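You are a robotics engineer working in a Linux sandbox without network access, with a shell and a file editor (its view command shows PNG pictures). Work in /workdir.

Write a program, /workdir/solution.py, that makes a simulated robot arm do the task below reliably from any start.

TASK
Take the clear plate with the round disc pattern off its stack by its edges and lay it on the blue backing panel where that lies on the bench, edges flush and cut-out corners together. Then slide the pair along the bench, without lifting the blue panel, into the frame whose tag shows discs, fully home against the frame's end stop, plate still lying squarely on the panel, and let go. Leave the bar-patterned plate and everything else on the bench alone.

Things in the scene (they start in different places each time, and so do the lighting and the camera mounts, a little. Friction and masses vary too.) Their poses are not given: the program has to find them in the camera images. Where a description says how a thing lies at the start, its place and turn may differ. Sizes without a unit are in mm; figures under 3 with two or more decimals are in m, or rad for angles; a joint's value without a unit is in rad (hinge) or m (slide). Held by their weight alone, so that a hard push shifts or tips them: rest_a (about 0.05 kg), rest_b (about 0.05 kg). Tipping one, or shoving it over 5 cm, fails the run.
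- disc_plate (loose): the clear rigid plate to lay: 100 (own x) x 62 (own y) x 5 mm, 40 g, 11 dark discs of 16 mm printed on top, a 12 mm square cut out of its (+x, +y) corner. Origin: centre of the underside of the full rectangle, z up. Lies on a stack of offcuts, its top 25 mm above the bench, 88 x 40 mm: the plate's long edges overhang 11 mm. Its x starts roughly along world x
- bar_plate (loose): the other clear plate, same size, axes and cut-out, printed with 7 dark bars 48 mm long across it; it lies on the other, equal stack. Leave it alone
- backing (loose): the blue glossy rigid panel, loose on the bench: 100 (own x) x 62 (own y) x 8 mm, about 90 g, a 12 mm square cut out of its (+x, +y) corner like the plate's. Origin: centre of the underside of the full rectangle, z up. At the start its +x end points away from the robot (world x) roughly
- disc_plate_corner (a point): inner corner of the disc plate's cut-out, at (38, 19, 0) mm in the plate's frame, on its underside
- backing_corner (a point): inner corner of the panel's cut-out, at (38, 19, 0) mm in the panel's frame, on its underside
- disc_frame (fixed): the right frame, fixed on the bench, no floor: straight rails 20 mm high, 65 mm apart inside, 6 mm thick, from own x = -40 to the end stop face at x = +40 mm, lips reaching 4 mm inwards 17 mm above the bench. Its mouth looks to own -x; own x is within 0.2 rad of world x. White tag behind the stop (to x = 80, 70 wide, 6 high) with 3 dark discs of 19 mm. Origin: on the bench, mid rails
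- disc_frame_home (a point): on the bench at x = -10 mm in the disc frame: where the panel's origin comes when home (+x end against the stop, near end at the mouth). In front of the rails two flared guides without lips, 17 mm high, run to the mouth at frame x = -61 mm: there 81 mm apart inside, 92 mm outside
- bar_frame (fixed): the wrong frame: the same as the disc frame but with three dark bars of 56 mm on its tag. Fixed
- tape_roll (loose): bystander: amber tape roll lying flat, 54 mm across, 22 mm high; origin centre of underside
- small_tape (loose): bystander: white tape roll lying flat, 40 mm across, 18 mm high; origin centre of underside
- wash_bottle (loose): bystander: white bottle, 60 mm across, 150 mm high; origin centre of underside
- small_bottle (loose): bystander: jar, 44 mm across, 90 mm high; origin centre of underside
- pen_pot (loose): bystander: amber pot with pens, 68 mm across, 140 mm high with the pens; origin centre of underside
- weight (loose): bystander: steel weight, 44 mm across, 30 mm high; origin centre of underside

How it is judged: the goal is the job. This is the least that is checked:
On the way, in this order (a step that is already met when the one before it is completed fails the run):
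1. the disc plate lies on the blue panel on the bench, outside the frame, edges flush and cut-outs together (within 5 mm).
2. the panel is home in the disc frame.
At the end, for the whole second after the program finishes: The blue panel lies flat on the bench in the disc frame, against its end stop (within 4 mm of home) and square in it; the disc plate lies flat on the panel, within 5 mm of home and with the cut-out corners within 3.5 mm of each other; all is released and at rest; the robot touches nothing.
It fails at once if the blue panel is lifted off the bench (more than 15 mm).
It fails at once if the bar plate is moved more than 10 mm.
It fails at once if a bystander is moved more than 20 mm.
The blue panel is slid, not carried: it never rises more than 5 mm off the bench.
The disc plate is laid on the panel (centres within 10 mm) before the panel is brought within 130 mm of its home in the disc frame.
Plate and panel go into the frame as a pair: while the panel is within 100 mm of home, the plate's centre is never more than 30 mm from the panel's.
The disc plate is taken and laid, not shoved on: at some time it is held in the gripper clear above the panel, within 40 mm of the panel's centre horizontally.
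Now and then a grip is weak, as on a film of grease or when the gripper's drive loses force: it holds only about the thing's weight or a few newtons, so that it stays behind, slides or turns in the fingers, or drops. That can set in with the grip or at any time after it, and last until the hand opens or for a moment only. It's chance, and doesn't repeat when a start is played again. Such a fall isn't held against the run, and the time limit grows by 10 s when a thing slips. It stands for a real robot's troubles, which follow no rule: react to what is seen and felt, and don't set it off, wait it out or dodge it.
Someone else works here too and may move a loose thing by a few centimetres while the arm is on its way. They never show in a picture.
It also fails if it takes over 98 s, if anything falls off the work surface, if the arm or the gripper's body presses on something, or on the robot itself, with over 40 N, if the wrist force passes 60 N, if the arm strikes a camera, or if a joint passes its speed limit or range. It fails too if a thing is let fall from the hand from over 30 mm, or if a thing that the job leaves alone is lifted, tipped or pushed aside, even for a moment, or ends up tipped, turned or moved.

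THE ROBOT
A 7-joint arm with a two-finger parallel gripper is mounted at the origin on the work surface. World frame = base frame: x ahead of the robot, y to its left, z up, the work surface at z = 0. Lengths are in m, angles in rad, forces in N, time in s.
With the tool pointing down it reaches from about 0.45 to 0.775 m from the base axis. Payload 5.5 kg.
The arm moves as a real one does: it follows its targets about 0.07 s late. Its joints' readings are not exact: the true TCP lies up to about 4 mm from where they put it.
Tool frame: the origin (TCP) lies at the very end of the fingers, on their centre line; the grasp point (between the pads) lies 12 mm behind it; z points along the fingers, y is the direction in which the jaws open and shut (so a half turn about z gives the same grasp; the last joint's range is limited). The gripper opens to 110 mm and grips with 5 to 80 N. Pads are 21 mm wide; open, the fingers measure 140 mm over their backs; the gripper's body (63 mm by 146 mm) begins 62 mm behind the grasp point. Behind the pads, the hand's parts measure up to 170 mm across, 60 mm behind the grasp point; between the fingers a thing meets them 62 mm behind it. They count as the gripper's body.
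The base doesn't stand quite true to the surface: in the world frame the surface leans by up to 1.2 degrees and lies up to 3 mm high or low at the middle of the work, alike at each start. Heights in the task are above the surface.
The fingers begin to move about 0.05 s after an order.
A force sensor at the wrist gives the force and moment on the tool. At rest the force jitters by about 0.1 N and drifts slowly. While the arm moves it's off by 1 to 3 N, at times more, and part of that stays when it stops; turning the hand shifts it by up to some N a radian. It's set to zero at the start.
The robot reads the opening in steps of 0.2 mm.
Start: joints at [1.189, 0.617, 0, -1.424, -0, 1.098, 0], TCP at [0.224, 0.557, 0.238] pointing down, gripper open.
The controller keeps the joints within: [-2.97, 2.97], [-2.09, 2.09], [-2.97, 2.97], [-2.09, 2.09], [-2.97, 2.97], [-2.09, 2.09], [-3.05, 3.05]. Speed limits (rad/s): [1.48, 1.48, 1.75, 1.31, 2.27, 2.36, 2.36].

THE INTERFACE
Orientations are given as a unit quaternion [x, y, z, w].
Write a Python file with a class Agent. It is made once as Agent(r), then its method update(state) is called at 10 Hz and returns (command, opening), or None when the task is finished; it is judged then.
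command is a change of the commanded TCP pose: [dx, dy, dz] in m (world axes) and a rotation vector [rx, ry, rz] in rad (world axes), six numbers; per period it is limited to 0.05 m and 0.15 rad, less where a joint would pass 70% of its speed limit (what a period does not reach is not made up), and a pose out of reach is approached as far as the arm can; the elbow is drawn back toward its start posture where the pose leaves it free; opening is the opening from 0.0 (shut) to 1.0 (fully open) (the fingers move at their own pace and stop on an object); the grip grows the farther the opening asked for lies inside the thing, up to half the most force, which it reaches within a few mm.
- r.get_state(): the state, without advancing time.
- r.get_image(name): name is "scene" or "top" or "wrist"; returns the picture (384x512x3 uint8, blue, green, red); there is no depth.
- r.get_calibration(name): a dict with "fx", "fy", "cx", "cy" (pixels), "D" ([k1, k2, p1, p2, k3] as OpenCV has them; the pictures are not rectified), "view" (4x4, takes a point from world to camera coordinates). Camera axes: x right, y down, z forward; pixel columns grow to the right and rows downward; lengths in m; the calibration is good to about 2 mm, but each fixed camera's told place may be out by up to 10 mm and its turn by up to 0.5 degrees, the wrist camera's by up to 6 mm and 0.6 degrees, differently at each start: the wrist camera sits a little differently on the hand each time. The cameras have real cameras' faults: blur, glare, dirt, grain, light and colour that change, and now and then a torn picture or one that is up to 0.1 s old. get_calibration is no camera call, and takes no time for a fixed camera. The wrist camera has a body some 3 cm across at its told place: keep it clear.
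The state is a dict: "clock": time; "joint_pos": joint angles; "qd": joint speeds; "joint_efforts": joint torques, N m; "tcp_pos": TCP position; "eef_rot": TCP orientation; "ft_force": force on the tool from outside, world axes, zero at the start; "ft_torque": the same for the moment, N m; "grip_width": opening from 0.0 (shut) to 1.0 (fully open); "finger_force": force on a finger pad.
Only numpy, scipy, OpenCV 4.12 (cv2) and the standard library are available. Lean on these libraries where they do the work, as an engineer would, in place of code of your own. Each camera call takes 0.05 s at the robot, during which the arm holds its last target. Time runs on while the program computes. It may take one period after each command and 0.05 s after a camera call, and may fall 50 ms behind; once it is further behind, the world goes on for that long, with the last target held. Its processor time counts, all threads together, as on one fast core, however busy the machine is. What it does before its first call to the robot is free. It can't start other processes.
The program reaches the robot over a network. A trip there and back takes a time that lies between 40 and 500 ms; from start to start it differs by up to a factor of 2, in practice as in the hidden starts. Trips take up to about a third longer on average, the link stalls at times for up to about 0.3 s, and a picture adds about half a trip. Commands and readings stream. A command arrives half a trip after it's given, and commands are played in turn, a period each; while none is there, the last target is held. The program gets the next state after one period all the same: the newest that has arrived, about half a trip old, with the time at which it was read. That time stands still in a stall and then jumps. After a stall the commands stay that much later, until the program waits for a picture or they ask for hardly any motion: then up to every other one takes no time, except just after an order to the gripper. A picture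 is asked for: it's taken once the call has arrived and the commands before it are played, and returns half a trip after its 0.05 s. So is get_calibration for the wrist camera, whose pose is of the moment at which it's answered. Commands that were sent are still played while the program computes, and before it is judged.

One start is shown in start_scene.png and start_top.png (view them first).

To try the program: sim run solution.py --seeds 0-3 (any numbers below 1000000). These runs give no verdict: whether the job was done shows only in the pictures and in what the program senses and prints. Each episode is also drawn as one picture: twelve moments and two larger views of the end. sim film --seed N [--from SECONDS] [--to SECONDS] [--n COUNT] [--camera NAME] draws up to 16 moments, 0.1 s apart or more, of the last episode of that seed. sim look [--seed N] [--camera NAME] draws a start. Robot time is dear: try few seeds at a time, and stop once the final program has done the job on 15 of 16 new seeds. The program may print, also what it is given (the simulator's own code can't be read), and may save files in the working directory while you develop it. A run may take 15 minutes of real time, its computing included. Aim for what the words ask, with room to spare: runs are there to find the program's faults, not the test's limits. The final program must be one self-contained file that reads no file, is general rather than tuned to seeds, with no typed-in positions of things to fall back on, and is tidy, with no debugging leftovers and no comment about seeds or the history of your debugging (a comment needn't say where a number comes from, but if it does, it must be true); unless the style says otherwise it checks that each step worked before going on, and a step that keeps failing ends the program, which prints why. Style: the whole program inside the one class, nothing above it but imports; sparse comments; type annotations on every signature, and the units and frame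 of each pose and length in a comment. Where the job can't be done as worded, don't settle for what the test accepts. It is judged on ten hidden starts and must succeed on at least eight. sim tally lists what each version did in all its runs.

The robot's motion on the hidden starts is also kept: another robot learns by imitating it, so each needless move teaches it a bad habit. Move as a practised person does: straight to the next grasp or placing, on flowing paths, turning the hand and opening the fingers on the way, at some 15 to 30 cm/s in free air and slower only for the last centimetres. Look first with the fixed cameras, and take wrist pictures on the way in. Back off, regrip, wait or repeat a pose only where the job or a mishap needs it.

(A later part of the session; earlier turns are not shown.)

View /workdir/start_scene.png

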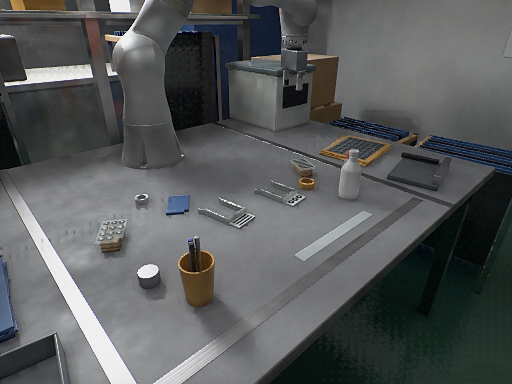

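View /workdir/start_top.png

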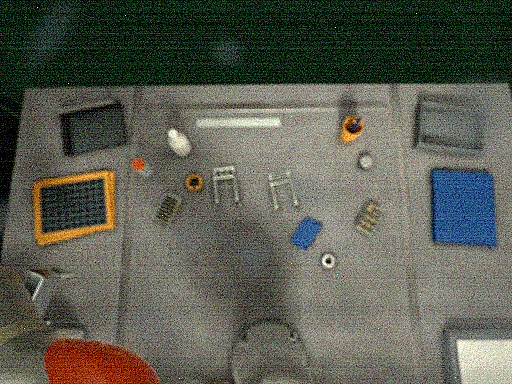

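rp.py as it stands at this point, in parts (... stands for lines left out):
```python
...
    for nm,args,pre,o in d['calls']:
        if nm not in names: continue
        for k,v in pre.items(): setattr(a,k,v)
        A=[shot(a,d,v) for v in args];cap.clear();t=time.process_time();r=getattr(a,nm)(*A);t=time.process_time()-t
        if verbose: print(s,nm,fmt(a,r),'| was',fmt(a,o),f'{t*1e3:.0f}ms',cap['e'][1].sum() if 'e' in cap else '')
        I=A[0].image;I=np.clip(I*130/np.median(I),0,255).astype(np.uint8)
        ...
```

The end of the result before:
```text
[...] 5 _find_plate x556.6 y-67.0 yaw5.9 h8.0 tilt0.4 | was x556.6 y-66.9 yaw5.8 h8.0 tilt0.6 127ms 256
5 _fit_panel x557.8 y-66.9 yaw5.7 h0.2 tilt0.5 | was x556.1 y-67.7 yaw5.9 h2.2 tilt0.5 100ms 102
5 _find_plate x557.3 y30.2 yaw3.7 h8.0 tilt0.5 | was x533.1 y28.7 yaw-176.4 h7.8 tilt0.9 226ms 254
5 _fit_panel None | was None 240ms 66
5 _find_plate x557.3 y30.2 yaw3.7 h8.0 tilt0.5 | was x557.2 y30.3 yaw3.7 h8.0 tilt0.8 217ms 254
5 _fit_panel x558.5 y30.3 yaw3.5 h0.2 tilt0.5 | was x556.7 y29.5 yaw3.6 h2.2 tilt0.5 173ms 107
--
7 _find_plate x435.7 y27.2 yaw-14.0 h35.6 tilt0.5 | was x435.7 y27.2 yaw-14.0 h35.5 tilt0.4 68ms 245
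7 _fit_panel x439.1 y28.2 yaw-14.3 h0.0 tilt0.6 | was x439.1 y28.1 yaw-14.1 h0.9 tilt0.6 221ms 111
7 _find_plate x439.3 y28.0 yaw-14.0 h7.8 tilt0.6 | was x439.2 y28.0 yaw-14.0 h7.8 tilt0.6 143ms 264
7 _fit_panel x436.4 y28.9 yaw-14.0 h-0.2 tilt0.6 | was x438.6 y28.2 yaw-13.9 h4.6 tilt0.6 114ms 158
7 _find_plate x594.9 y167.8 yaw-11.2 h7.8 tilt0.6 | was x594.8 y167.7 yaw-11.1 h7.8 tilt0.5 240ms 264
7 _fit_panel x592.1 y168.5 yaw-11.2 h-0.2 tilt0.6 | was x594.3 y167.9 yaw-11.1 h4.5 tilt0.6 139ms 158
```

```bash
cd /workdir; python3 - <<'E'
from rp import *
o=[]
for s,k in ((7,1),(4,0),(4,5),(5,2),(7,0)):
    d,a=load(s);c=[c for c in d['calls'] if c[0]=='_fit_panel'][k]
    for k,v in c[2].items(): setattr(a,k,v)
    sh=shot(a,d,c[1][0]);I=sh.image[110:360,160:360];lin=I[...,0]-I[...,2];r=a._blueness(I)
    g=lambda v:np.dstack([np.clip(v,0,255)]*3)
    o.append(cv2.resize(np.vstack([np.clip(I*130/np.median(I),0,255),g(lin*4+60),g(r*700+60)]).astype(np.uint8),None,fx=2,fy=2,interpolation=cv2.INTER_NEAREST))
sheet(o,5)
E
```

View /workdir/o0.png

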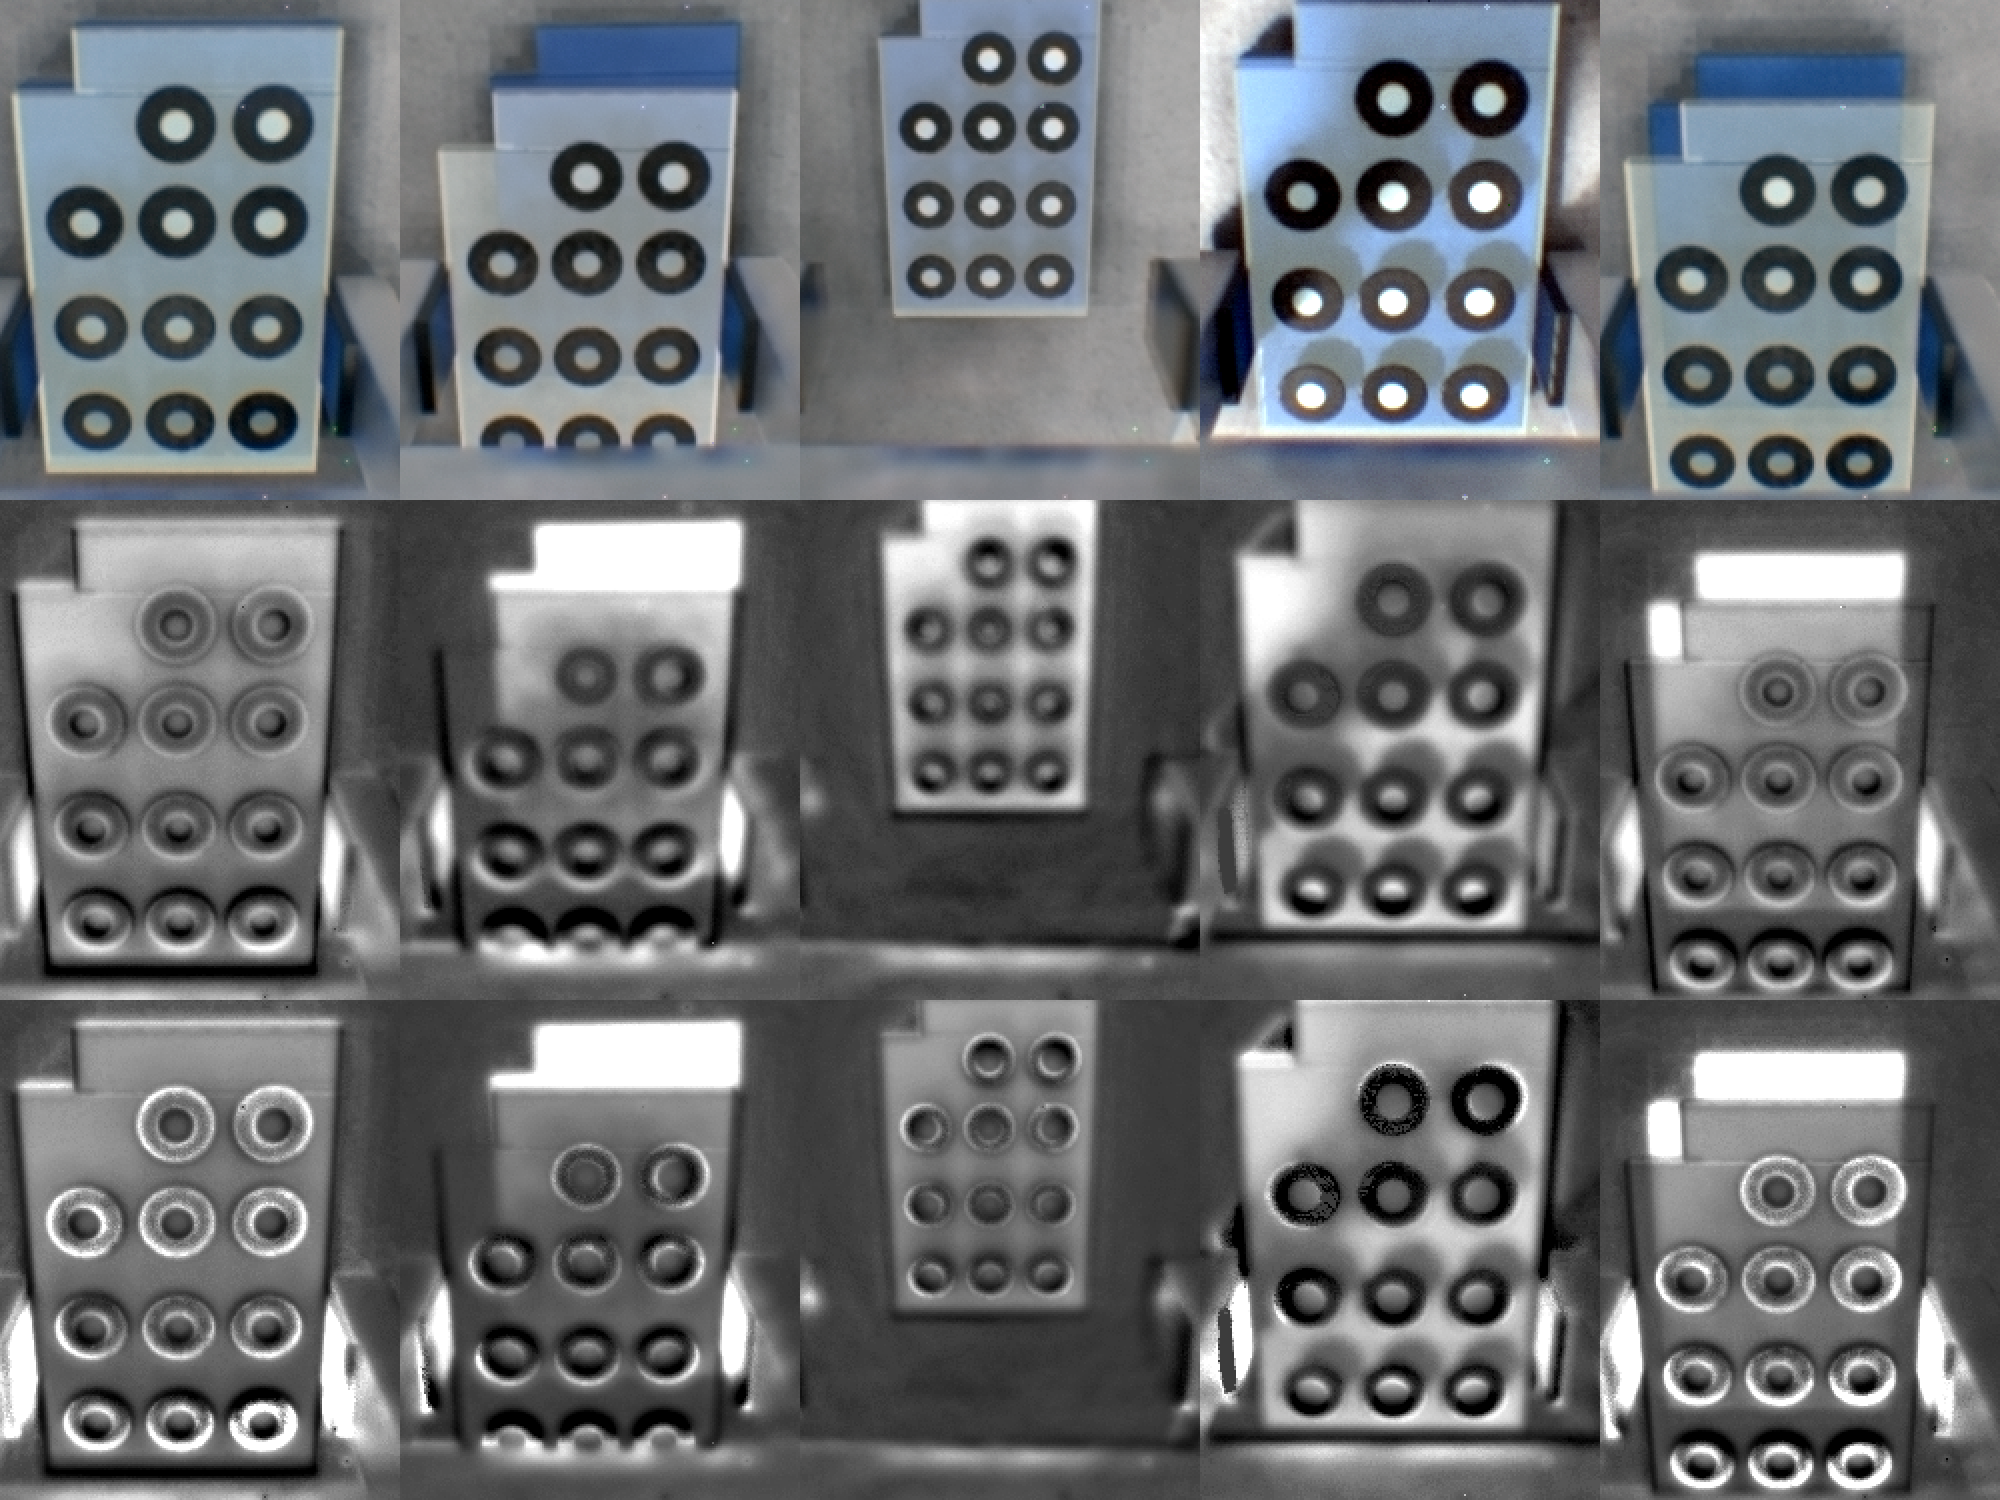

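```bash
cd /workdir; cat > t1.py <<'E'
from rp import *
for s in (0,1,2,3,4,5,7):
    d,a=load(s)
    for nm,args,pre,o in [c for c in d['calls'] if c[0]=='_find_plate'][:2]:
        for k,v in pre.items(): setattr(a,k,v)
        sh,e=[shot(a,d,v) for v in args];U=[]
        for ch in range(3):
            r=a._find_plate(sh._replace(image=np.dstack([sh.image[...,ch]]*3)),e);U.append(a._project(a._view(sh)@r,a.DOTS)-(255.5,191.5))
        print(s,[round(float((U[c]*U[1]).sum()/(U[1]**2).sum()-1)*100,2) for c in(0,2)],(U[2]-U[0]).mean(0))
E
python3 t1.py
```

```text
0 [-0.15, 0.15] [0.029 0.191]
0 [-0.15, 0.14] [0.029 0.287]
1 [-0.16, 0.14] [0.086 0.191]
1 [-0.16, 0.14] [-0.015  0.276]
2 [-0.12, 0.14] [0.036 0.186]
2 [-0.14, 0.13] [0.016 0.261]
3 [-0.15, 0.13] [0.001 0.168]
3 [-0.16, 0.14] [0.01  0.267]
4 [-0.15, 0.14] [0.005 0.103]
4 [-0.16, 0.12] [0.013 0.222]
5 [-0.15, 0.13] [0.041 0.105]
5 [-0.2, 0.17] [0.007 0.279]
7 [-0.15, 0.12] [0.023 0.148]
7 [-0.16, 0.11] [0.001 0.235]
```

```bash
cd /workdir; sim run probe.py --seeds 13,14,16,19,20,25,28,29,35,37,41,43 > out.txt; tail -1 out.txt
python3 - <<'E'
import re,os
t=open('/workdir/out.txt').read()
for s,f in re.findall(r'seed (\d+):.*?(/workdir/data/p_\d+.pkl)',t,re.S): os.rename(f,f'/workdir/data/s{s}.pkl')
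E
sed -i "s/\*\[np.round(np.r_\[x\],2) for x in getattr(a,'dbg',\[\])\]/*[np.round(np.r_[x],2) for x in getattr(a,'dbg',[])],np.hypot(*a.frame[:2,3]).round(3),np.hypot(*a.panel[:2,3]).round(3)/" off.py;  python3 off.py 13 14 16 19 20 25 28 29 35 37 41 43
```

View /workdir/o0.png

```text
12 run
13 1.57 [-0.38  0.17  1.64  1.39  0.55] [ 0.52 -0.43  1.18  1.02  0.47] 0.616 0.44 plan 0.05 gap 0.0612 0.0024
14 1.86 [ 0.17 -0.07  1.23  1.22  0.69] [ 0.42 -0.49  1.08  1.08  0.46] 0.61 0.45 plan 0.05 gap 0.0221 0.0024
16 1.38 [ 0.25 -0.15  1.46  1.44  0.47] [-0.75  0.67  1.56  1.37  0.47] 0.559 0.441 plan 0.34 gap 0.0112 0.0015
19 1.3 [ 0.27 -0.02  1.71  1.56  0.54] [-0.58  0.37  1.32  1.17  0.5 ] 0.608 0.46 plan 0.7 gap -0.0063 -0.0064
20 1.56 [-0.37  0.18  1.79  1.58  0.51] [-0.82  0.79  1.71  1.51  0.51] 0.638 0.453 plan 0.05 gap 0.0232 0.0024
25 1.48 [ 0.22 -0.07  1.48  1.46  0.49] [-0.82  0.34  1.74  0.86  0.58] 0.65 0.471 plan 0.05 gap 0.0585 0.0024
28 1.46 [-0.32  0.28  1.76  1.73  0.73] [-0.67  0.39  1.42  1.16  0.46] 0.648 0.494 plan 0.05 gap 0.0661 0.0024
29 1.45 [-0.21  0.27  1.73  1.68  0.51] [-0.67  0.57  1.46  1.25  0.46] 0.617 0.464 plan 0.03 gap 0.0319 0.0024
35 1.46 [-0.21  0.2   1.74  1.69  0.57] [-0.66  0.38  1.41  1.16  0.49] 0.557 0.458 plan 0.71 gap 0.071 0.001
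37 1.48 [-0.33  0.18  1.39  1.31  0.55] [-0.63  0.36  1.43  0.96  0.52] 0.676 0.462 plan 0.04 gap 0.0606 0.0024
41 1.57 [ 0.22 -0.1   1.68  1.59  0.58] [-0.65  0.45  1.53  1.19  0.54] 0.582 0.444there is no free way along the bench to the frame
43 1.61 [ 0.21 -0.19  1.74  1.73  0.5 ] [-0.73  0.11  1.53  0.98  0.51] 0.612 0.446 plan 0.04 gap 0.0976 0.0024
```

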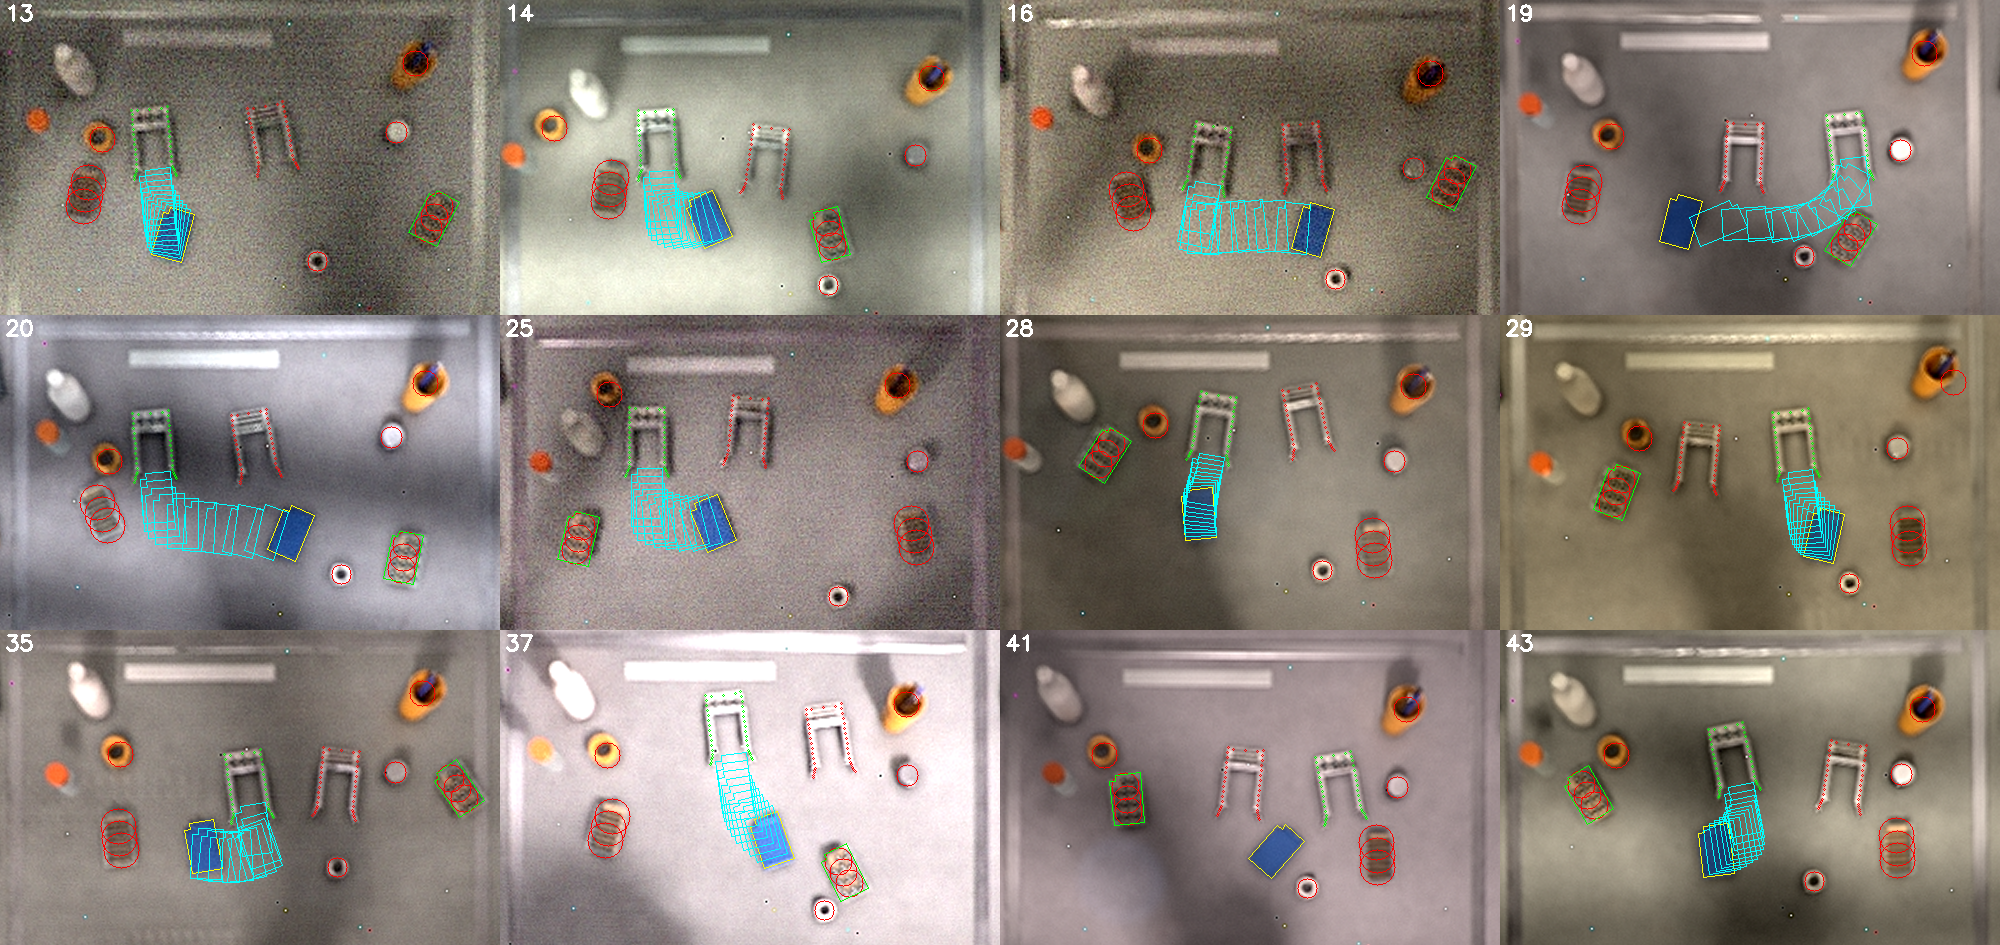

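```bash
cd /workdir; python3 - <<'E'
from ed import *
t=open('solution.py').read()
a=t.index("    def _job(self)");b=t.index("    # ------------------------------------------------------------------ motion")
t=t[:a]+'''    def _job(self) -> Steps:
        self._survey()
        yield from self._reach_stack()
        yield from self._retry(self._lay_plate, "the plate could not be laid flush on the panel")
        yield from self._retry(self._slide_pair, "the pair could not be slid into the frame's mouth")
        yield from self._retry(self._push_home, "the pair could not be pushed home")
        print("Done: the pair is home.")

    def _retry(self, step: Callable[[], Steps], why: str) -> Steps:
        """Runs a step until it reports no trouble."""
        for _ in range(self.TRIES):
            trouble = yield from step()
            if not trouble:
                return
            print(f"{self.state['clock']:.1f} s: {trouble}")
        raise self.Failure(why)

    def _reach_stack(self) -> Steps:
        """Swings round the base to just above the plate, calibrates the wrist camera and finds the plate."""
        goal = self._on_bench(self._place(self.plate), 0.060)
        polar = np.array([(np.hypot(*p[:2]), np.arctan2(p[1], p[0]), p[2]) for p in (self.hand[:3, 3], goal[:3, 3])])
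        radius, angle, z = self._bezier([polar[0], np.r_[polar[1, :2], 0.8 * polar[0, 2]], polar[1]]).T
        self.width = self.TRAVEL_OPEN
        yield from self._follow(np.c_[radius * np.cos(angle), radius * np.sin(angle), z], self._turn(goal), 0.30)
        first = self.shot
        yield from self._look()
        self._calibrate([first, self.shot])
        yield from self._seek_plate()

        self.stacks.sort(key=lambda stack: np.linalg.norm(stack[:2, 3] - self.plate[:2, 3]))
        self._shift_survey(self.plate[:2, 3] - self.stacks[0][:2, 3])
        self.stacks[0] = self.plate
        if abs(self._height(self.plate) - self.STACK_TOP) < 0.008:
            self._note_bench(self.plate, self.STACK_TOP, 0.0008)

    def _lay_plate(self) -> Steps:
        trouble = (yield from self._take_plate()) or (yield from self._carry_plate()) or (yield from self._set_down())
        if trouble:
            yield from self._let_go()
            yield from self._seek_plate()
            self.panel = self._spot_panel() if self._gap(self.plate, self.panel) < 0.09 else self.panel
        return trouble

    def _seek_plate(self) -> Steps:
        """Finds the plate in the newest picture or, failing that, from higher up."""
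        spots = [self.plate, self.plate, *self.stacks]
        plate = self._find_plate(self.plate)
        for _ in range(2 * len(spots)):
            if plate is not None and self._height(self.hand) < 0.10:
                self.plate = plate
                return
            if plate is not None:
                view = self._on_bench(self._place(plate), self._height(plate) + 0.040)
                yield from self._move(view, 0.25, [np.r_[view[:2, 3], self.hand[2, 3]]])
            elif spots:
                plate = spots.pop(0)
                view = self._on_bench(self._place(plate), 0.130)
                yield from self._move(view, 0.25, [np.r_[self.hand[:2, 3], view[2, 3]]])
            else:
                break
            yield from self._look()
            plate = self._find_plate(plate)
        raise self.Failure("the disc plate is not to be seen")

    def _take_plate(self) -> Steps:
        """Grips the plate across its middle, or beside it if a finger would land on something there."""
        level = self._on_bench(self._place(self.plate), self._height(self.plate))
        lean = Rotation.from_matrix(level[:3, :3].T @ self.plate[:3, :3]).as_rotvec()
        if np.linalg.norm(lean) < 0.04:
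            self.plate, lean = level, 0 * lean
        options = []
        for x in (0.0, -0.015, 0.015, -0.030, 0.025):
            grasp = level @ self._nudge(np.r_[0, 0, 0, np.clip(lean, -0.1, 0.1)])
            edges = self._apply(self.plate, np.array([(x, -self.WIDTH / 2, 0), (x, self.WIDTH / 2, 0)]))
            grasp[:3, 3] = edges.mean(axis=0)
            grasp = grasp @ self._shift(z=self._apply(np.linalg.inv(grasp), edges)[:, 2].min() + 0.0005)
            rise = max(0.0, 0.0013 - self._headroom(grasp, self.STRADDLE))
            options.append((rise + 0.03 * abs(x), self._shift(z=rise) @ grasp))
        grasp = min(options, key=lambda option: option[0])[1]
        above = (grasp @ self._shift(z=0.028))[:3, 3]
        self.width = self.STRADDLE
        yield from self._move(grasp, 0.15, [above, above])
        yield from self._close(self.FIRM_GRIP)
        return None if self._holding() else "the fingers missed the plate"

    def _carry_plate(self) -> Steps:
        """Brings the plate over the panel, a little short so that the panel's far end shows, and measures both."""
        self.held = np.linalg.inv(self.hand) @ self.plate  # plate pose, hand frame
        expected = self.panel
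        for attempt in range(self.TRIES):
            hover = self._on_bench(self._place(self.panel @ self._shift(-0.018)), 0.036 + 0.012 * attempt)
            carry = max(self.hand[2, 3] + 0.030, hover[2, 3] + 0.025)
            via = [np.r_[self.hand[:2, 3], carry]] * 2 + [np.r_[hover[:2, 3], carry]]
            dropped = yield from self._move(hover, 0.25, [] if attempt else via, lambda: not self._holding())
            if not dropped:
                yield from self._look()
            if not self._holding():
                self.plate = self._on_bench(self._place(self._measured()), self.PANEL_TOP)
                return "the plate slipped from the fingers"
            plate = self._find_plate(self.hand @ self.held)
            if plate is not None:
                self.held = np.linalg.inv(self.hand) @ plate
            self.panel = self._spot_panel()
            panel = self._fit_panel(self.panel, self.hand @ self.held)
            if panel is not None and (plate is not None or attempt > 0):
                self.panel = panel
                self._shift_survey(panel[:2, 3] - expected[:2, 3])
                self.panel = panel
                return None
        raise self.Failure("the blue panel is not to be seen")

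    def _set_down(self) -> Steps:
        """Lowers the plate until it is felt on the panel, grips the two together and checks that they are flush."""
        held = self._pose(self._place(self.held), self.held[2, 3]) if self._tilt(self.held) < 0.04 else self.held
        self.plate = self._on_bench(self._place(self.panel), self.PANEL_TOP)
        goal = self.plate @ np.linalg.inv(held)
        jut = max(0.0, self.PANEL_TOP - self._height(goal) + self.PAD * self._tilt(held))  # fingertips below the plate, m
        goal[2, 3] += 0.0009 + jut
        rest, above = self.state["ft_force"], goal[:3, 3] + (0, 0, 0.015)
        if (yield from self._move(goal, 0.12, [above, above], lambda: not self._holding())):
            return "the plate slipped from the fingers"
        if not (yield from self._creep(np.array([0, 0, -1.0]), 0.004 + jut, 0.0006, rest)):
            return "the plate was not felt to land on the panel"
        if jut == 0 and abs(self._height(self.hand @ held) - self.PANEL_TOP) < 0.002:
            self._note_bench(self.hand @ held, self.PANEL_TOP, 0.0004)

        yield from self._grip_pair()
        for _ in range(2):
            yield from self._look()
            if self._see_pair(0.003):
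                return None
        return "the plate does not lie flush"

    def _grip_pair(self) -> Steps:
        """Closes lightly on plate and panel together, which also squares their long edges."""
        options = []
        for x in (-0.015, 0.0, 0.015):
            grip = self._on_bench(self._place(self.panel), self.TIP_HEIGHT) @ self._shift(x)
            room = self._headroom(grip, self.LOOSE + 0.002) > 0 and np.hypot(*grip[:2, 3]) > self.MIN_REACH
            options.append((room, -x, grip))
        _, back, grip = max(options, key=lambda option: option[:2])
        self.grip = -back
        high = self.hand[2, 3] - grip[2, 3] > 0.012
        self.width = self.STRADDLE if high else self.LOOSE
        yield from self._hold(1)
        yield from self._move(grip, 0.12, [np.r_[grip[:2, 3], self.hand[2, 3]]] * (2 if high else 1))
        self.width = self.LIGHT_GRIP
        yield from self._hold(1)

    def _slide_pair(self) -> Steps:
        trouble = (yield from self._approach_mouth()) or (yield from self._slide(self._plan_slide(), 0.08))
        if trouble:
            yield from self._let_go()
            self.panel = self._spot_panel()
            if self._see_pair(0.004):
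                yield from self._grip_pair()
                yield from self._look()
                self._see_pair(0.004)
            else:
                yield from self._seek_plate()
                yield from self._retry(self._lay_plate, "the plate could not be laid on the panel again")
        return trouble

    def _approach_mouth(self) -> Steps:
        """Slides the pair to just before the mouth and measures frame and pair there."""
        route = self._plan_slide()
        noses = self._in_frame(route + self.HALF_LENGTH * np.c_[np.cos(route[:, 2]), np.sin(route[:, 2]), 0 * route[:, 2]])
        away = np.hypot(np.minimum(noses[:, 0] - self.MOUTH, 0), noses[:, 1])
        close = (away < 0.008) | (away < 0.06) & (self._clearance(route, self._walls(self.frame)).min(axis=1) < 0.006)
        done, stop = 0, max(np.argmax(close), 1)
        for _ in range(3):
            trouble = yield from self._slide(route[done:stop + 1], 0.20)
            if trouble:
                return trouble
            yield from self._look()
            frame = self._fit_frame(0.016)
            if frame is not None and self._see_pair(0.004):
                self._move_survey(frame[:2, 3] - self.frame[:2, 3])
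                self.frame = frame
                grip = (np.linalg.inv(self.panel) @ self.hand)[0, 3]
                slid, self.grip = abs(grip - self.grip) > 0.010, grip
                return "the pair slid in the fingers" if slid else None
            done, stop = stop, min(stop + 2, len(route) - 1)
        return "frame and pair are not seen at the mouth"

    def _slide(self, route: np.ndarray, speed: float) -> Steps:
        """Takes the gripped pair through a row of places at up to speed (m/s), following the bench."""
        grip = np.linalg.inv(self._on_bench(route[0], 0.0)) @ self.hand
        poses = np.array([self._on_bench(place, 0.0) @ grip for place in route])
        rest = self.state["ft_force"]
        stopped = yield from self._follow(poses[:, :3, 3], Rotation.from_matrix(poses[:, :3, :3]), speed,
                                          lambda: not self._holding() or self._load(rest) > 25)
        self.panel = self.plate = self._on_bench(self._place(self.hand @ np.linalg.inv(grip)), 0.0)
        return "the pair slipped or met something on the way" if stopped else None

    def _push_home(self) -> Steps:
        """Pushes plate and panel together by their near ends, since the fingers do not fit the frame."""
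        def pusher(x: float) -> np.ndarray:
            # Hand pose with the fingers against the near end of a pair centred at x (m, frame's frame)
            return self._on_bench(self._place(self.frame @ self._shift(x - self.HALF_LENGTH - self.PAD)), self.TIP_HEIGHT)

        if self.width == self.LIGHT_GRIP:
            self.width = self.LOOSE
            yield from self._hold(1)
            yield from self._move(self.hand @ self._shift(-self.grip - self.HALF_LENGTH - self.PAD - 0.005), 0.15)
            self.width = self.PUSH_OPEN
            yield from self._hold(2)
        else:
            behind = pusher(self._in_frame(self._place(self.panel)[None])[0, 0] - 0.006)
            yield from self._move(behind, 0.12, [np.r_[behind[:2, 3], self.hand[2, 3]]] * 2)

        rest, touched = self.state["ft_force"], False
        if not (yield from self._move(pusher(self.HOME - 0.004), 0.10, stop=lambda: self._load(rest) > 15)):
            yield from self._look()
            frame, plate = self._fit_frame(0.004), self._find_plate(self.frame @ self._shift(self.HOME, z=self.PANEL_TOP))
            self.frame = self.frame if frame is None else frame
            left = (np.linalg.inv(self.hand) @ pusher(self.HOME))[0, 3]
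            if plate is not None:
                left = min(left, self._gap(plate, self.frame @ self._shift(self.HOME)))
            rest = self.state["ft_force"]
            if left > 0.0015:
                yield from self._move(self.hand @ self._shift(left - 0.0008), 0.03)
            touched = yield from self._creep(self.frame[:3, 0], 0.004, 0.0008, rest)

        expected = self.hand @ self._shift(self.PAD + self.HALF_LENGTH, z=self.PANEL_TOP - self.TIP_HEIGHT)
        yield from self._move(self.hand @ self._shift(-0.008, z=0.050), 0.15, [(self.hand @ self._shift(-0.008))[:3, 3]])
        for _ in range(3):
            yield from self._look()
            plate = self._find_plate(expected)
            if plate is not None and self._on_panel(plate):
                self.panel = self._on_bench(self._place(plate), 0.0)
                miss = self._gap(plate, self.frame @ self._shift(self.HOME))
                return None if touched and miss < 0.003 else f"the pair is {miss * 1e3:.1f} mm from home, end stop felt: {touched}"
        raise self.Failure("the plate is not seen lying on the panel in the frame")

    def _let_go(self) -> Steps:
        """After a mishap: opens, rises over where the plate should be and takes a new picture."""
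        low = self._height(self.hand) < 0.02
        self.width = self.LOOSE if low else self.TRAVEL_OPEN
        yield from self._hold(2)
        view = self._on_bench(self._place(self.plate), 0.055 if low else 0.085)
        yield from self._move(view, 0.20, [np.r_[self.hand[:2, 3], view[2, 3]]] * 2)
        self.width = self.TRAVEL_OPEN
        yield from self._look()

'''+t[b:]
t=t.replace("""                self.panel = panel
                self._shift_survey(panel[:2, 3] - expected[:2, 3])
""","""                self._shift_survey(panel[:2, 3] - expected[:2, 3])
""")
open('solution.py','w').write(t)
rep("    PAIR_GRIP = -0.015  # m along the panel's x: where the pair is held\n","",
"0.068, 0.061, 0.056, 0.028","0.068, 0.0613, 0.058, 0.028","MIN_REACH = 0.415","MIN_REACH = 0.413","    DZ = 0.0003\n","","self.DZ","0.0003",
"        self.steps = self._job()\n","        self.grip = -0.015  # where the pair is held, m along its own x\n        self.steps = self._job()\n",
"""        accel, turn_rate, elbow_rate = 0.6, 0.9, 0.8  # m/s^2, rad/s, rad/s
""","""        accel, turn_rate, elbow_rate = 0.6, 0.9, 0.8  # m/s^2, rad/s, rad/s
        points = points.copy()
        points[:, :2] *= np.maximum(1, (self.MIN_REACH - 0.002) / np.hypot(*points[:, :2].T))[:, None]
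""",
"limit: float, rest: np.ndarray) -> Steps:","limit: float, lead: float, rest: np.ndarray) -> Steps:",
"is never let far ahead of the last reading","is never more than lead (m) ahead of the last reading",
"min(sent + 0.0003, done + 0.0005)","min(sent + lead / 2, done + lead)",
"""        self.first_shot = self.Shot(""","        self.shot = self.Shot(",
"""            self.dbg.append((np.array(lean), np.array([either[:, near(p, 0.015)].max() for p in (first, second)] + [(either * ~near(first, .09) * ~near(second, .09)).max()])))
""","""            self.dbg.append((np.array(lean), np.array([either[:, near(p, 0.015)].max() for p in (first, second)] + [(either * ~near(first, .09) * ~near(second, .09)).max()])))  # DBG
""","self.dbg = []\n","self.dbg = []  # DBG\n",
"""        circles = [self._walls(self._pose(frames[1]))]
        for place, radius in zip(stacks, (0.028, 0.036)):
            centres = self._apply(self._pose(place), np.linspace((-0.025, 0, 0), (0.025, 0, 0), 3))
            circles.append(np.c_[centres[:, :2], np.full(3, radius)])
            free""","""        for place in stacks:
            free""",
"""        for scores, radius in ((amber, 0.027), (amber, 0.027), (self._match(light("top", 0.018), "small_tape", 0.1), 0.020),
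                               (self._match(top, "weight", 0.1), 0.022)):""","""        circles = list(self._walls(self._pose(frames[1])))
        for scores, radius, height in ((amber, 0.027, 0.022), (amber, 0.027, 0.022),
                                       (self._match(light("top", 0.018), "small_tape", 0.1), 0.020, 0.018),
                                       (self._match(top, "weight", 0.1), 0.022, 0.030)):""",
"circles.append([(*place[:2], radius)])","circles.append((*place[:2], radius, height))",
"self.obstacles = np.concatenate(circles)  # (x, y, radius), m, world frame","self.others = np.array(circles)  # circles (x, y, radius, height), m, world frame",
"        self.offsets: list[np.ndarray] = []  # wrist camera's fix less the top camera's, m, world frame\n","        self.misses: list[np.ndarray] = []  # the survey's misses at plate and panel, m, world frame\n",
"""        sample = image[::6""","""        if name == "wrist":  # undo the lens's colour fringing
            for channel, scale in ((0, 1.0015), (2, 0.9986)):
                zoom = cv2.getRotationMatrix2D((255.5, 191.5), 0, scale)
                image[..., channel] = cv2.warpAffine(image[..., channel], zoom, image.shape[1::-1], flags=cv2.INTER_CUBIC,
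                                                     borderMode=cv2.BORDER_REPLICATE)
        sample = image[::6""",
"blue = shot.image[..., 0] - shot.image[..., 2]","blue = np.maximum(shot.image[..., 0] - shot.image[..., 2], 0)",
)
method('_holding','''
    def _holding(self) -> bool:
        error = self._opening() - self.WIDTH
        return -0.002 < error < 0.004 and (self.state["finger_force"] > 0.5 or error > -0.0004)
''')
method('_tips','')
method('_mismatch','''
    @staticmethod
    def _gap(a: np.ndarray, b: np.ndarray) -> float:
        """Distance (m) between two poses, seen from above."""
        return float(np.linalg.norm(a[:2, 3] - b[:2, 3]))

    def _on_panel(self, plate: np.ndarray) -> bool:
        return self._tilt(plate) < 0.06 and abs(self._height(plate) - self.PANEL_TOP) < 0.003
''')
method('_walls','''
    def _circles(self, pose: np.ndarray, centres: np.ndarray, radius: float, height: float) -> np.ndarray:
        """Circles (x, y, radius, height), m, world frame, from centres (m) in a thing's own frame."""
        return np.c_[centres @ pose[:2, :2].T + pose[:2, 3], np.tile((radius, height), (len(centres), 1))]

    def _walls(self, frame: np.ndarray) -> np.ndarray:
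        side = np.r_[np.linspace((-0.059, 0.0425), (-0.039, 0.0355), 5), np.linspace((-0.03, 0.0355), (0.08, 0.0355), 12)]
        ends = np.array(list(product((0.043, 0.077), np.linspace(-0.024, 0.024, 5))))
        return self._circles(frame, np.r_[side, side * (1, -1), ends], 0.003, 0.020)

    def _obstacles(self) -> np.ndarray:
        """All that stands on the bench but the disc frame, the disc plate and the panel, as circles."""
        centres = np.array(list(product(np.linspace(-0.036, 0.036, 6), (-0.013, 0.013))))
        return np.r_[self.others, self._circles(self.stacks[0], centres, 0.011, self.STACK_TOP),
                     self._circles(self.stacks[1], centres, 0.021, self.STACK_TOP + self.PLATE_TOP)]

    def _headroom(self, hand: np.ndarray, width: float) -> float:
        """Least height (m) of the fingertips, opened to width (m), above what lies under them."""
        across = width / 2 + np.linspace(0, self.FINGER, 4)
        tips = self._apply(hand, np.array(list(product(np.linspace(-self.PAD, self.PAD, 5), np.r_[across, -across], [0]))))
        circles = np.r_[self._obstacles(), self._walls(self.frame)]
        under = (cdist(tips[:, :2], circles[:, :2]) < circles[:, 2] + 0.002) * circles[:, 3]
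        on_panel = (np.abs(self._apply(np.linalg.inv(self.panel), tips)[:, :2]) < self.OUTLINE.max(axis=0) + 0.002).all(axis=1)
        heights = np.array([self._height(self._shift(*tip)) for tip in tips])
        return float((heights - np.maximum(under.max(axis=1), on_panel * self.PANEL_TOP)).min())
''')
method('_clearance','''
    def _clearance(self, places: np.ndarray, circles: np.ndarray) -> np.ndarray:
        """Gap (m) between the gripped pair at each place and each circle."""
        local = (circles[:, 0] + 1j * circles[:, 1] - (places[:, 0] + 1j * places[:, 1])[:, None]) * np.exp(-1j * places[:, 2:])
        gaps = []
        for centre, half_x, half_y in ((-0.006, 0.044, 0.031), (-0.006j, 0.050, 0.025), (self.grip, self.PAD, 0.031 + self.FINGER)):
            dx, dy = np.abs(local.real - centre.real) - half_x, np.abs(local.imag - centre.imag) - half_y
            gaps.append(np.sqrt(np.maximum(dx, 0) ** 2 + np.maximum(dy, 0) ** 2) + np.minimum(np.maximum(dx, dy), 0))
        return np.min(gaps, axis=0) - circles[:, 2]
''')
method('_plan_slide','''
    def _plan_slide(self) -> np.ndarray:
        """Places from where the pair is to where it is let go, its far end between the guides."""
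        def on_axis(x: float) -> np.ndarray:
            return self._place(self.frame @ self._shift(x))

        # Go past the throat only if the fingers need the room behind the pair.
        obstacles, stroke = self._obstacles(), 2 * self.PAD + 0.005
        for depth in np.linspace(self.THROAT - self.HALF_LENGTH - 0.002, self.MOUTH - self.PAD - self.grip - 0.004, 9):
            if (self._clearance(on_axis(depth - stroke)[None], obstacles).min() > 0.008
                    and np.hypot(*on_axis(depth - stroke - self.HALF_LENGTH + self.PAD)[:2]) > self.MIN_REACH):
                break
        start, goal = self._place(self.panel), on_axis(depth)
        span = np.linalg.norm(goal[:2] - start[:2])
        lead = on_axis(depth - min(0.5 * span, 0.06))
        plain = [start, (2 * start + lead) / 3, (start + 2 * lead) / 3, lead, (lead + goal) / 2, goal]
        if span < 0.05 and abs(start[2] - goal[2]) < 0.06 and abs(self._in_frame(start[None])[0, 1]) < 0.006:
            return self._bezier(plain)

        # Bend the plain curve by a spline, as little as keeps it clear and within reach.
        spline = BSpline(np.r_[0, 0, 0, np.linspace(0, 1, 9), 1, 1, 1], np.eye(11), 3)
        circles = np.r_[obstacles, self._walls(self.frame)]
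        circles = circles[self._clearance(self._bezier(plain, 20), circles).min(axis=0) < 0.11]
        coarse, fine = ((self._bezier(plain, n), spline(np.linspace(0, 1, n))[:, 1:-1]) for n in (50, 150))
        unit = np.array([1, 1, 20])  # a turn of 1 rad counts as 50 mm

        def bent(bends: np.ndarray, samples: tuple[np.ndarray, np.ndarray]) -> np.ndarray:
            return samples[0] + samples[1] @ bends.reshape(-1, 3) * unit

        def reach(places: np.ndarray) -> np.ndarray:
            return np.abs(places[:, 0] + 1j * places[:, 1] + self.grip * np.exp(1j * places[:, 2])) - self.MIN_REACH

        def cost(bends: np.ndarray) -> np.ndarray:
            places = bent(bends, coarse)
            gap = self._clearance(places, circles).min(axis=1)
            wanted = np.interp(np.linalg.norm(places[:, :2] - goal[:2], axis=1), (0, 0.025, 0.06), (0.001, 0.008, 0.016))
            change = np.pad(bends.reshape(-1, 3), ((1, 1), (0, 0)))
            return np.r_[0.3 * np.diff(change, axis=0).ravel(), np.diff(change, 2, axis=0).ravel(),
                         2 * np.maximum(wanted - gap, 0), 20 * np.maximum(wanted / 3 - gap, 0), 20 * np.maximum(-reach(places), 0)]

        best, hump = None, np.sin(np.linspace(0, np.pi, 11))[1:-1, None]
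        for back, turn in ((0, 0), (0, 1), (0.06, 0), (0.08, 1), (0.14, 1)):
            guess = hump * (-back, 0, 1.3 * turn * np.sign(goal[1] - start[1])) / unit
            fit = least_squares(cost, guess.ravel(), x_scale=0.01, max_nfev=30, ftol=3e-3)
            best = fit if best is None or fit.cost < best.cost else best
            route = bent(best.x, fine)
            if self._clearance(route, circles).min() > 0.001 and self._clearance(route, obstacles).min() > 0.004:
                break
        if self._clearance(route, circles).min() < -0.002 or reach(route).min() < -0.004:
            raise self.Failure("there is no free way along the bench into the frame")
        return route
''')
method('_shift_survey','''
    def _shift_survey(self, miss: np.ndarray) -> None:
        """Takes the top camera's error out of the survey, given its miss (m, world frame) at the plate, then the panel."""
        self.misses.append(miss)
        size = np.linalg.norm(miss)
        if len(self.misses) == 1 and size < 0.025:
            self._move_survey(miss)
            self.panel = self._shift(*miss) @ self.panel
        # A large second miss means that the panel was moved, unless it just undoes the first: then the plate was.
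        elif len(self.misses) == 2 and (size < 0.012 or np.linalg.norm(self.misses[0] + miss) + 0.010 < np.linalg.norm(self.misses[0])):
            self._move_survey(miss)

    def _move_survey(self, shift: np.ndarray) -> None:
        """Moves all that only the top camera has seen by shift (m, world frame)."""
        self.others[:, :2] += shift
        self.frame, self.stacks[1] = self._shift(*shift) @ self.frame, self._shift(*shift) @ self.stacks[1]
''')
method('_look','''
    def _look(self) -> Steps:
        """Takes a wrist picture once the arm has come to rest."""
        yield from self._hold(1)
        image = self._picture("wrist")
        self.state = self.r.get_state()
        if np.abs(self.state["qd"]).max() < 0.01 and 0.001 < np.linalg.norm((self._measured() - self.hand)[:3, 3]) < 0.02:
            self.hand = self._measured()  # a command was not reached, and is not made up
        self.shot = self.Shot(image, self.hand, max(self._opening(), self.width))
''')
method('_see_pair','''
    def _see_pair(self, tolerance: float) -> bool:
        """True if the plate is seen on the panel, their cut-out corners within tolerance (m)."""
        plate = self._find_plate(self._on_bench(self._place(self.panel), self.PANEL_TOP))
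        if plate is None or not self._on_panel(plate):
            return False
        self.plate, under = plate, self._on_bench(self._place(plate), 0.0)
        panel, corner = self._fit_panel(under, plate), self._shift(*self.OUTLINE[3])
        if panel is None or self._gap(plate @ corner, panel @ corner) > tolerance:
            return False
        self.panel = under  # the discs give the better fix
        return True
''')
rep("def _find_plate(self, shot: Shot, expected","def _find_plate(self, expected",
"""        view, mask = self._view(shot), self._open_view(shot)
""","""        shot = self.shot
        view, mask = self._view(shot), self._open_view(shot)
""",
"def _spot_panel(self, shot: Shot)","def _spot_panel(self)",
"""        plane = self._on_bench(self._place(self.panel), self.PANEL_TOP)
        blue""","""        shot, plane = self.shot, self._on_bench(self._place(self.panel), self.PANEL_TOP)
        blue""",
"def _fit_panel(self, shot: Shot, rough","def _fit_panel(self, rough",
"        view = self._view(shot) @ rough\n","        shot = self.shot\n        view = self._view(shot) @ rough\n",
"def _fit_frame(self, shot: Shot, span","def _fit_frame(self, span",
"        throat = self._on_bench(","        shot, throat = self.shot, self._on_bench(",
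"import BPoly, interp1d","import BPoly, BSpline, interp1d",
"from scipy.spatial import cKDTree\n","from scipy.spatial import cKDTree\nfrom scipy.spatial.distance import cdist\n")
rep("a.obstacles: cv2","a._obstacles(): cv2","a._clearance(r,a.obstacles)","a._clearance(r,a._obstacles())","r[11::11]","r[14::15]",f='off.py')
rep("s.calls.append((nm,[cv(v) for v in a],pre,o))","s.calls.append((nm,[cv(v) for v in ([s.shot] if nm in ('_find_plate','_fit_panel','_fit_frame','_spot_panel') else [])+list(a)],pre,o))",
"np.array(s.offsets)","np.array(s.misses)","def _creep(s,d,l,rest)","def _creep(s,d,*k)","super()._creep(d,l,rest)","super()._creep(d,*k)","'_survey'): s.wrap","'_survey','_plan_slide'): s.wrap","x={'_calibrate'","x={'_plan_slide':lambda:(round(s._clearance(o,s._obstacles()).min()*1e3,1),round(s._clearance(o,s._walls(s.frame)).min()*1e3,1)),'_calibrate'",f='devtail.py')
rep("r=getattr(a,nm)(*A)","a.shot=A[0];r=getattr(a,nm)(*A[1:])",f='rp.py')
E
python3 rp.py 0 1 4 5 7 | grep -v frame | grep -B1 panel | cut -c1-60;  python3 off.py 6 16 19 35 41 8 4 0 | cut -c1-4,70-
```

View /workdir/o0.png

```text
0 _find_plate x472.5 y-70.8 yaw-16.5 h35.3 tilt1.0 | was x47
0 _fit_panel x467.5 y-73.1 yaw-16.9 h-0.1 tilt0.6 | was x467
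0 _find_plate x467.4 y-73.6 yaw-16.6 h8.1 tilt0.7 | was x467
0 _fit_panel x468.1 y-74.0 yaw-16.3 h-0.3 tilt0.6 | was x466
0 _find_plate x490.1 y26.2 yaw2.2 h8.0 tilt0.7 | was x490.1 
0 _fit_panel x491.0 y26.1 yaw2.7 h-0.2 tilt0.6 | was x489.6 
--
1 _find_plate x526.4 y-40.7 yaw12.9 h35.5 tilt0.4 | was x526
1 _fit_panel x537.0 y-55.5 yaw13.2 h0.1 tilt0.6 | was x536.0
1 _find_plate x536.1 y-55.6 yaw13.6 h8.0 tilt0.4 | was x536.
1 _fit_panel x536.9 y-55.2 yaw13.4 h-0.3 tilt0.5 | was x536.
1 _find_plate x592.7 y-39.0 yaw10.8 h8.0 tilt0.4 | was x592.
1 _fit_panel x593.3 y-38.6 yaw10.7 h-0.3 tilt0.5 | was x593.
--
4 _find_plate x528.2 y-67.9 yaw22.4 h35.6 tilt0.7 | was x528
4 _fit_panel x538.5 y-69.6 yaw21.1 h-0.0 tilt0.6 | was x539.
4 _find_plate x539.4 y-71.0 yaw23.1 h7.9 tilt0.3 | was x539.
4 _fit_panel None | was x538.1 y-70.5 yaw23.0 h1.7 tilt0.6 3
4 _find_plate x556.7 y-174.3 yaw0.1 h8.0 tilt0.4 | was x556.
4 _fit_panel None | was None 248ms 85
4 _find_plate x556.7 y-174.3 yaw0.1 h7.9 tilt0.4 | was x556.
4 _fit_panel x556.4 y-174.2 yaw0.3 h-0.2 tilt0.6 | was None 
4 _find_plate x556.7 y-174.3 yaw0.1 h7.9 tilt0.4 | was x556.
4 _fit_panel None | was None 187ms 85
4 _find_plate x556.7 y-174.4 yaw0.0 h8.1 tilt0.4 | was x556.
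4 _fit_panel x556.6 y-173.7 yaw0.2 h-0.0 tilt0.6 | was x556.
4 _find_plate x559.6 y-174.4 yaw-0.0 h8.0 tilt0.4 | was x559
4 _fit_panel x559.3 y-174.4 yaw0.4 h-0.3 tilt0.6 | was x558.
--
5 _find_plate x552.2 y-65.5 yaw5.6 h35.3 tilt0.3 | was x552.
5 _fit_panel x556.7 y-67.0 yaw5.7 h-0.0 tilt0.6 | was x556.4
5 _find_plate x556.6 y-67.0 yaw5.9 h8.0 tilt0.4 | was x556.6
5 _fit_panel x557.1 y-66.6 yaw5.6 h-0.2 tilt0.5 | was x556.1
5 _find_plate x557.3 y30.2 yaw3.7 h8.0 tilt0.5 | was x533.1 
5 _fit_panel None | was None 84ms 63
5 _find_plate x557.3 y30.2 yaw3.7 h8.0 tilt0.5 | was x557.2 
5 _fit_panel x557.7 y30.5 yaw3.4 h-0.2 tilt0.5 | was x556.7 
--
7 _find_plate x435.7 y27.2 yaw-14.0 h35.6 tilt0.5 | was x435
7 _fit_panel x439.0 y28.1 yaw-14.2 h0.0 tilt0.6 | was x439.1
7 _find_plate x439.3 y28.0 yaw-14.0 h7.8 tilt0.6 | was x439.
7 _fit_panel x439.4 y27.9 yaw-13.7 h-0.2 tilt0.6 | was x438.
7 _find_plate x594.9 y167.8 yaw-11.2 h7.8 tilt0.6 | was x594
7 _fit_panel x595.1 y167.7 yaw-10.9 h-0.3 tilt0.6 | was x594
6 1. 0.554 0.548there is no free way along the bench into the frame
16 17] 0.559 0.441 plan 0.64 gap 0.0147 0.0012
19 1 ] 0.608 0.46there is no free way along the bench into the frame
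35 19] 0.557 0.458 plan 0.49 gap 0.0738 0.0015
41 14] 0.582 0.444there is no free way along the bench into the frame
8 1.] 0.617 0.487 plan 0.07 gap 0.1211 0.0024
4 1.] 0.679 0.532 plan 0.1 gap 0.021 0.0024
0 1.] 0.607 0.478 plan 0.08 gap 0.0368 0.0024
```

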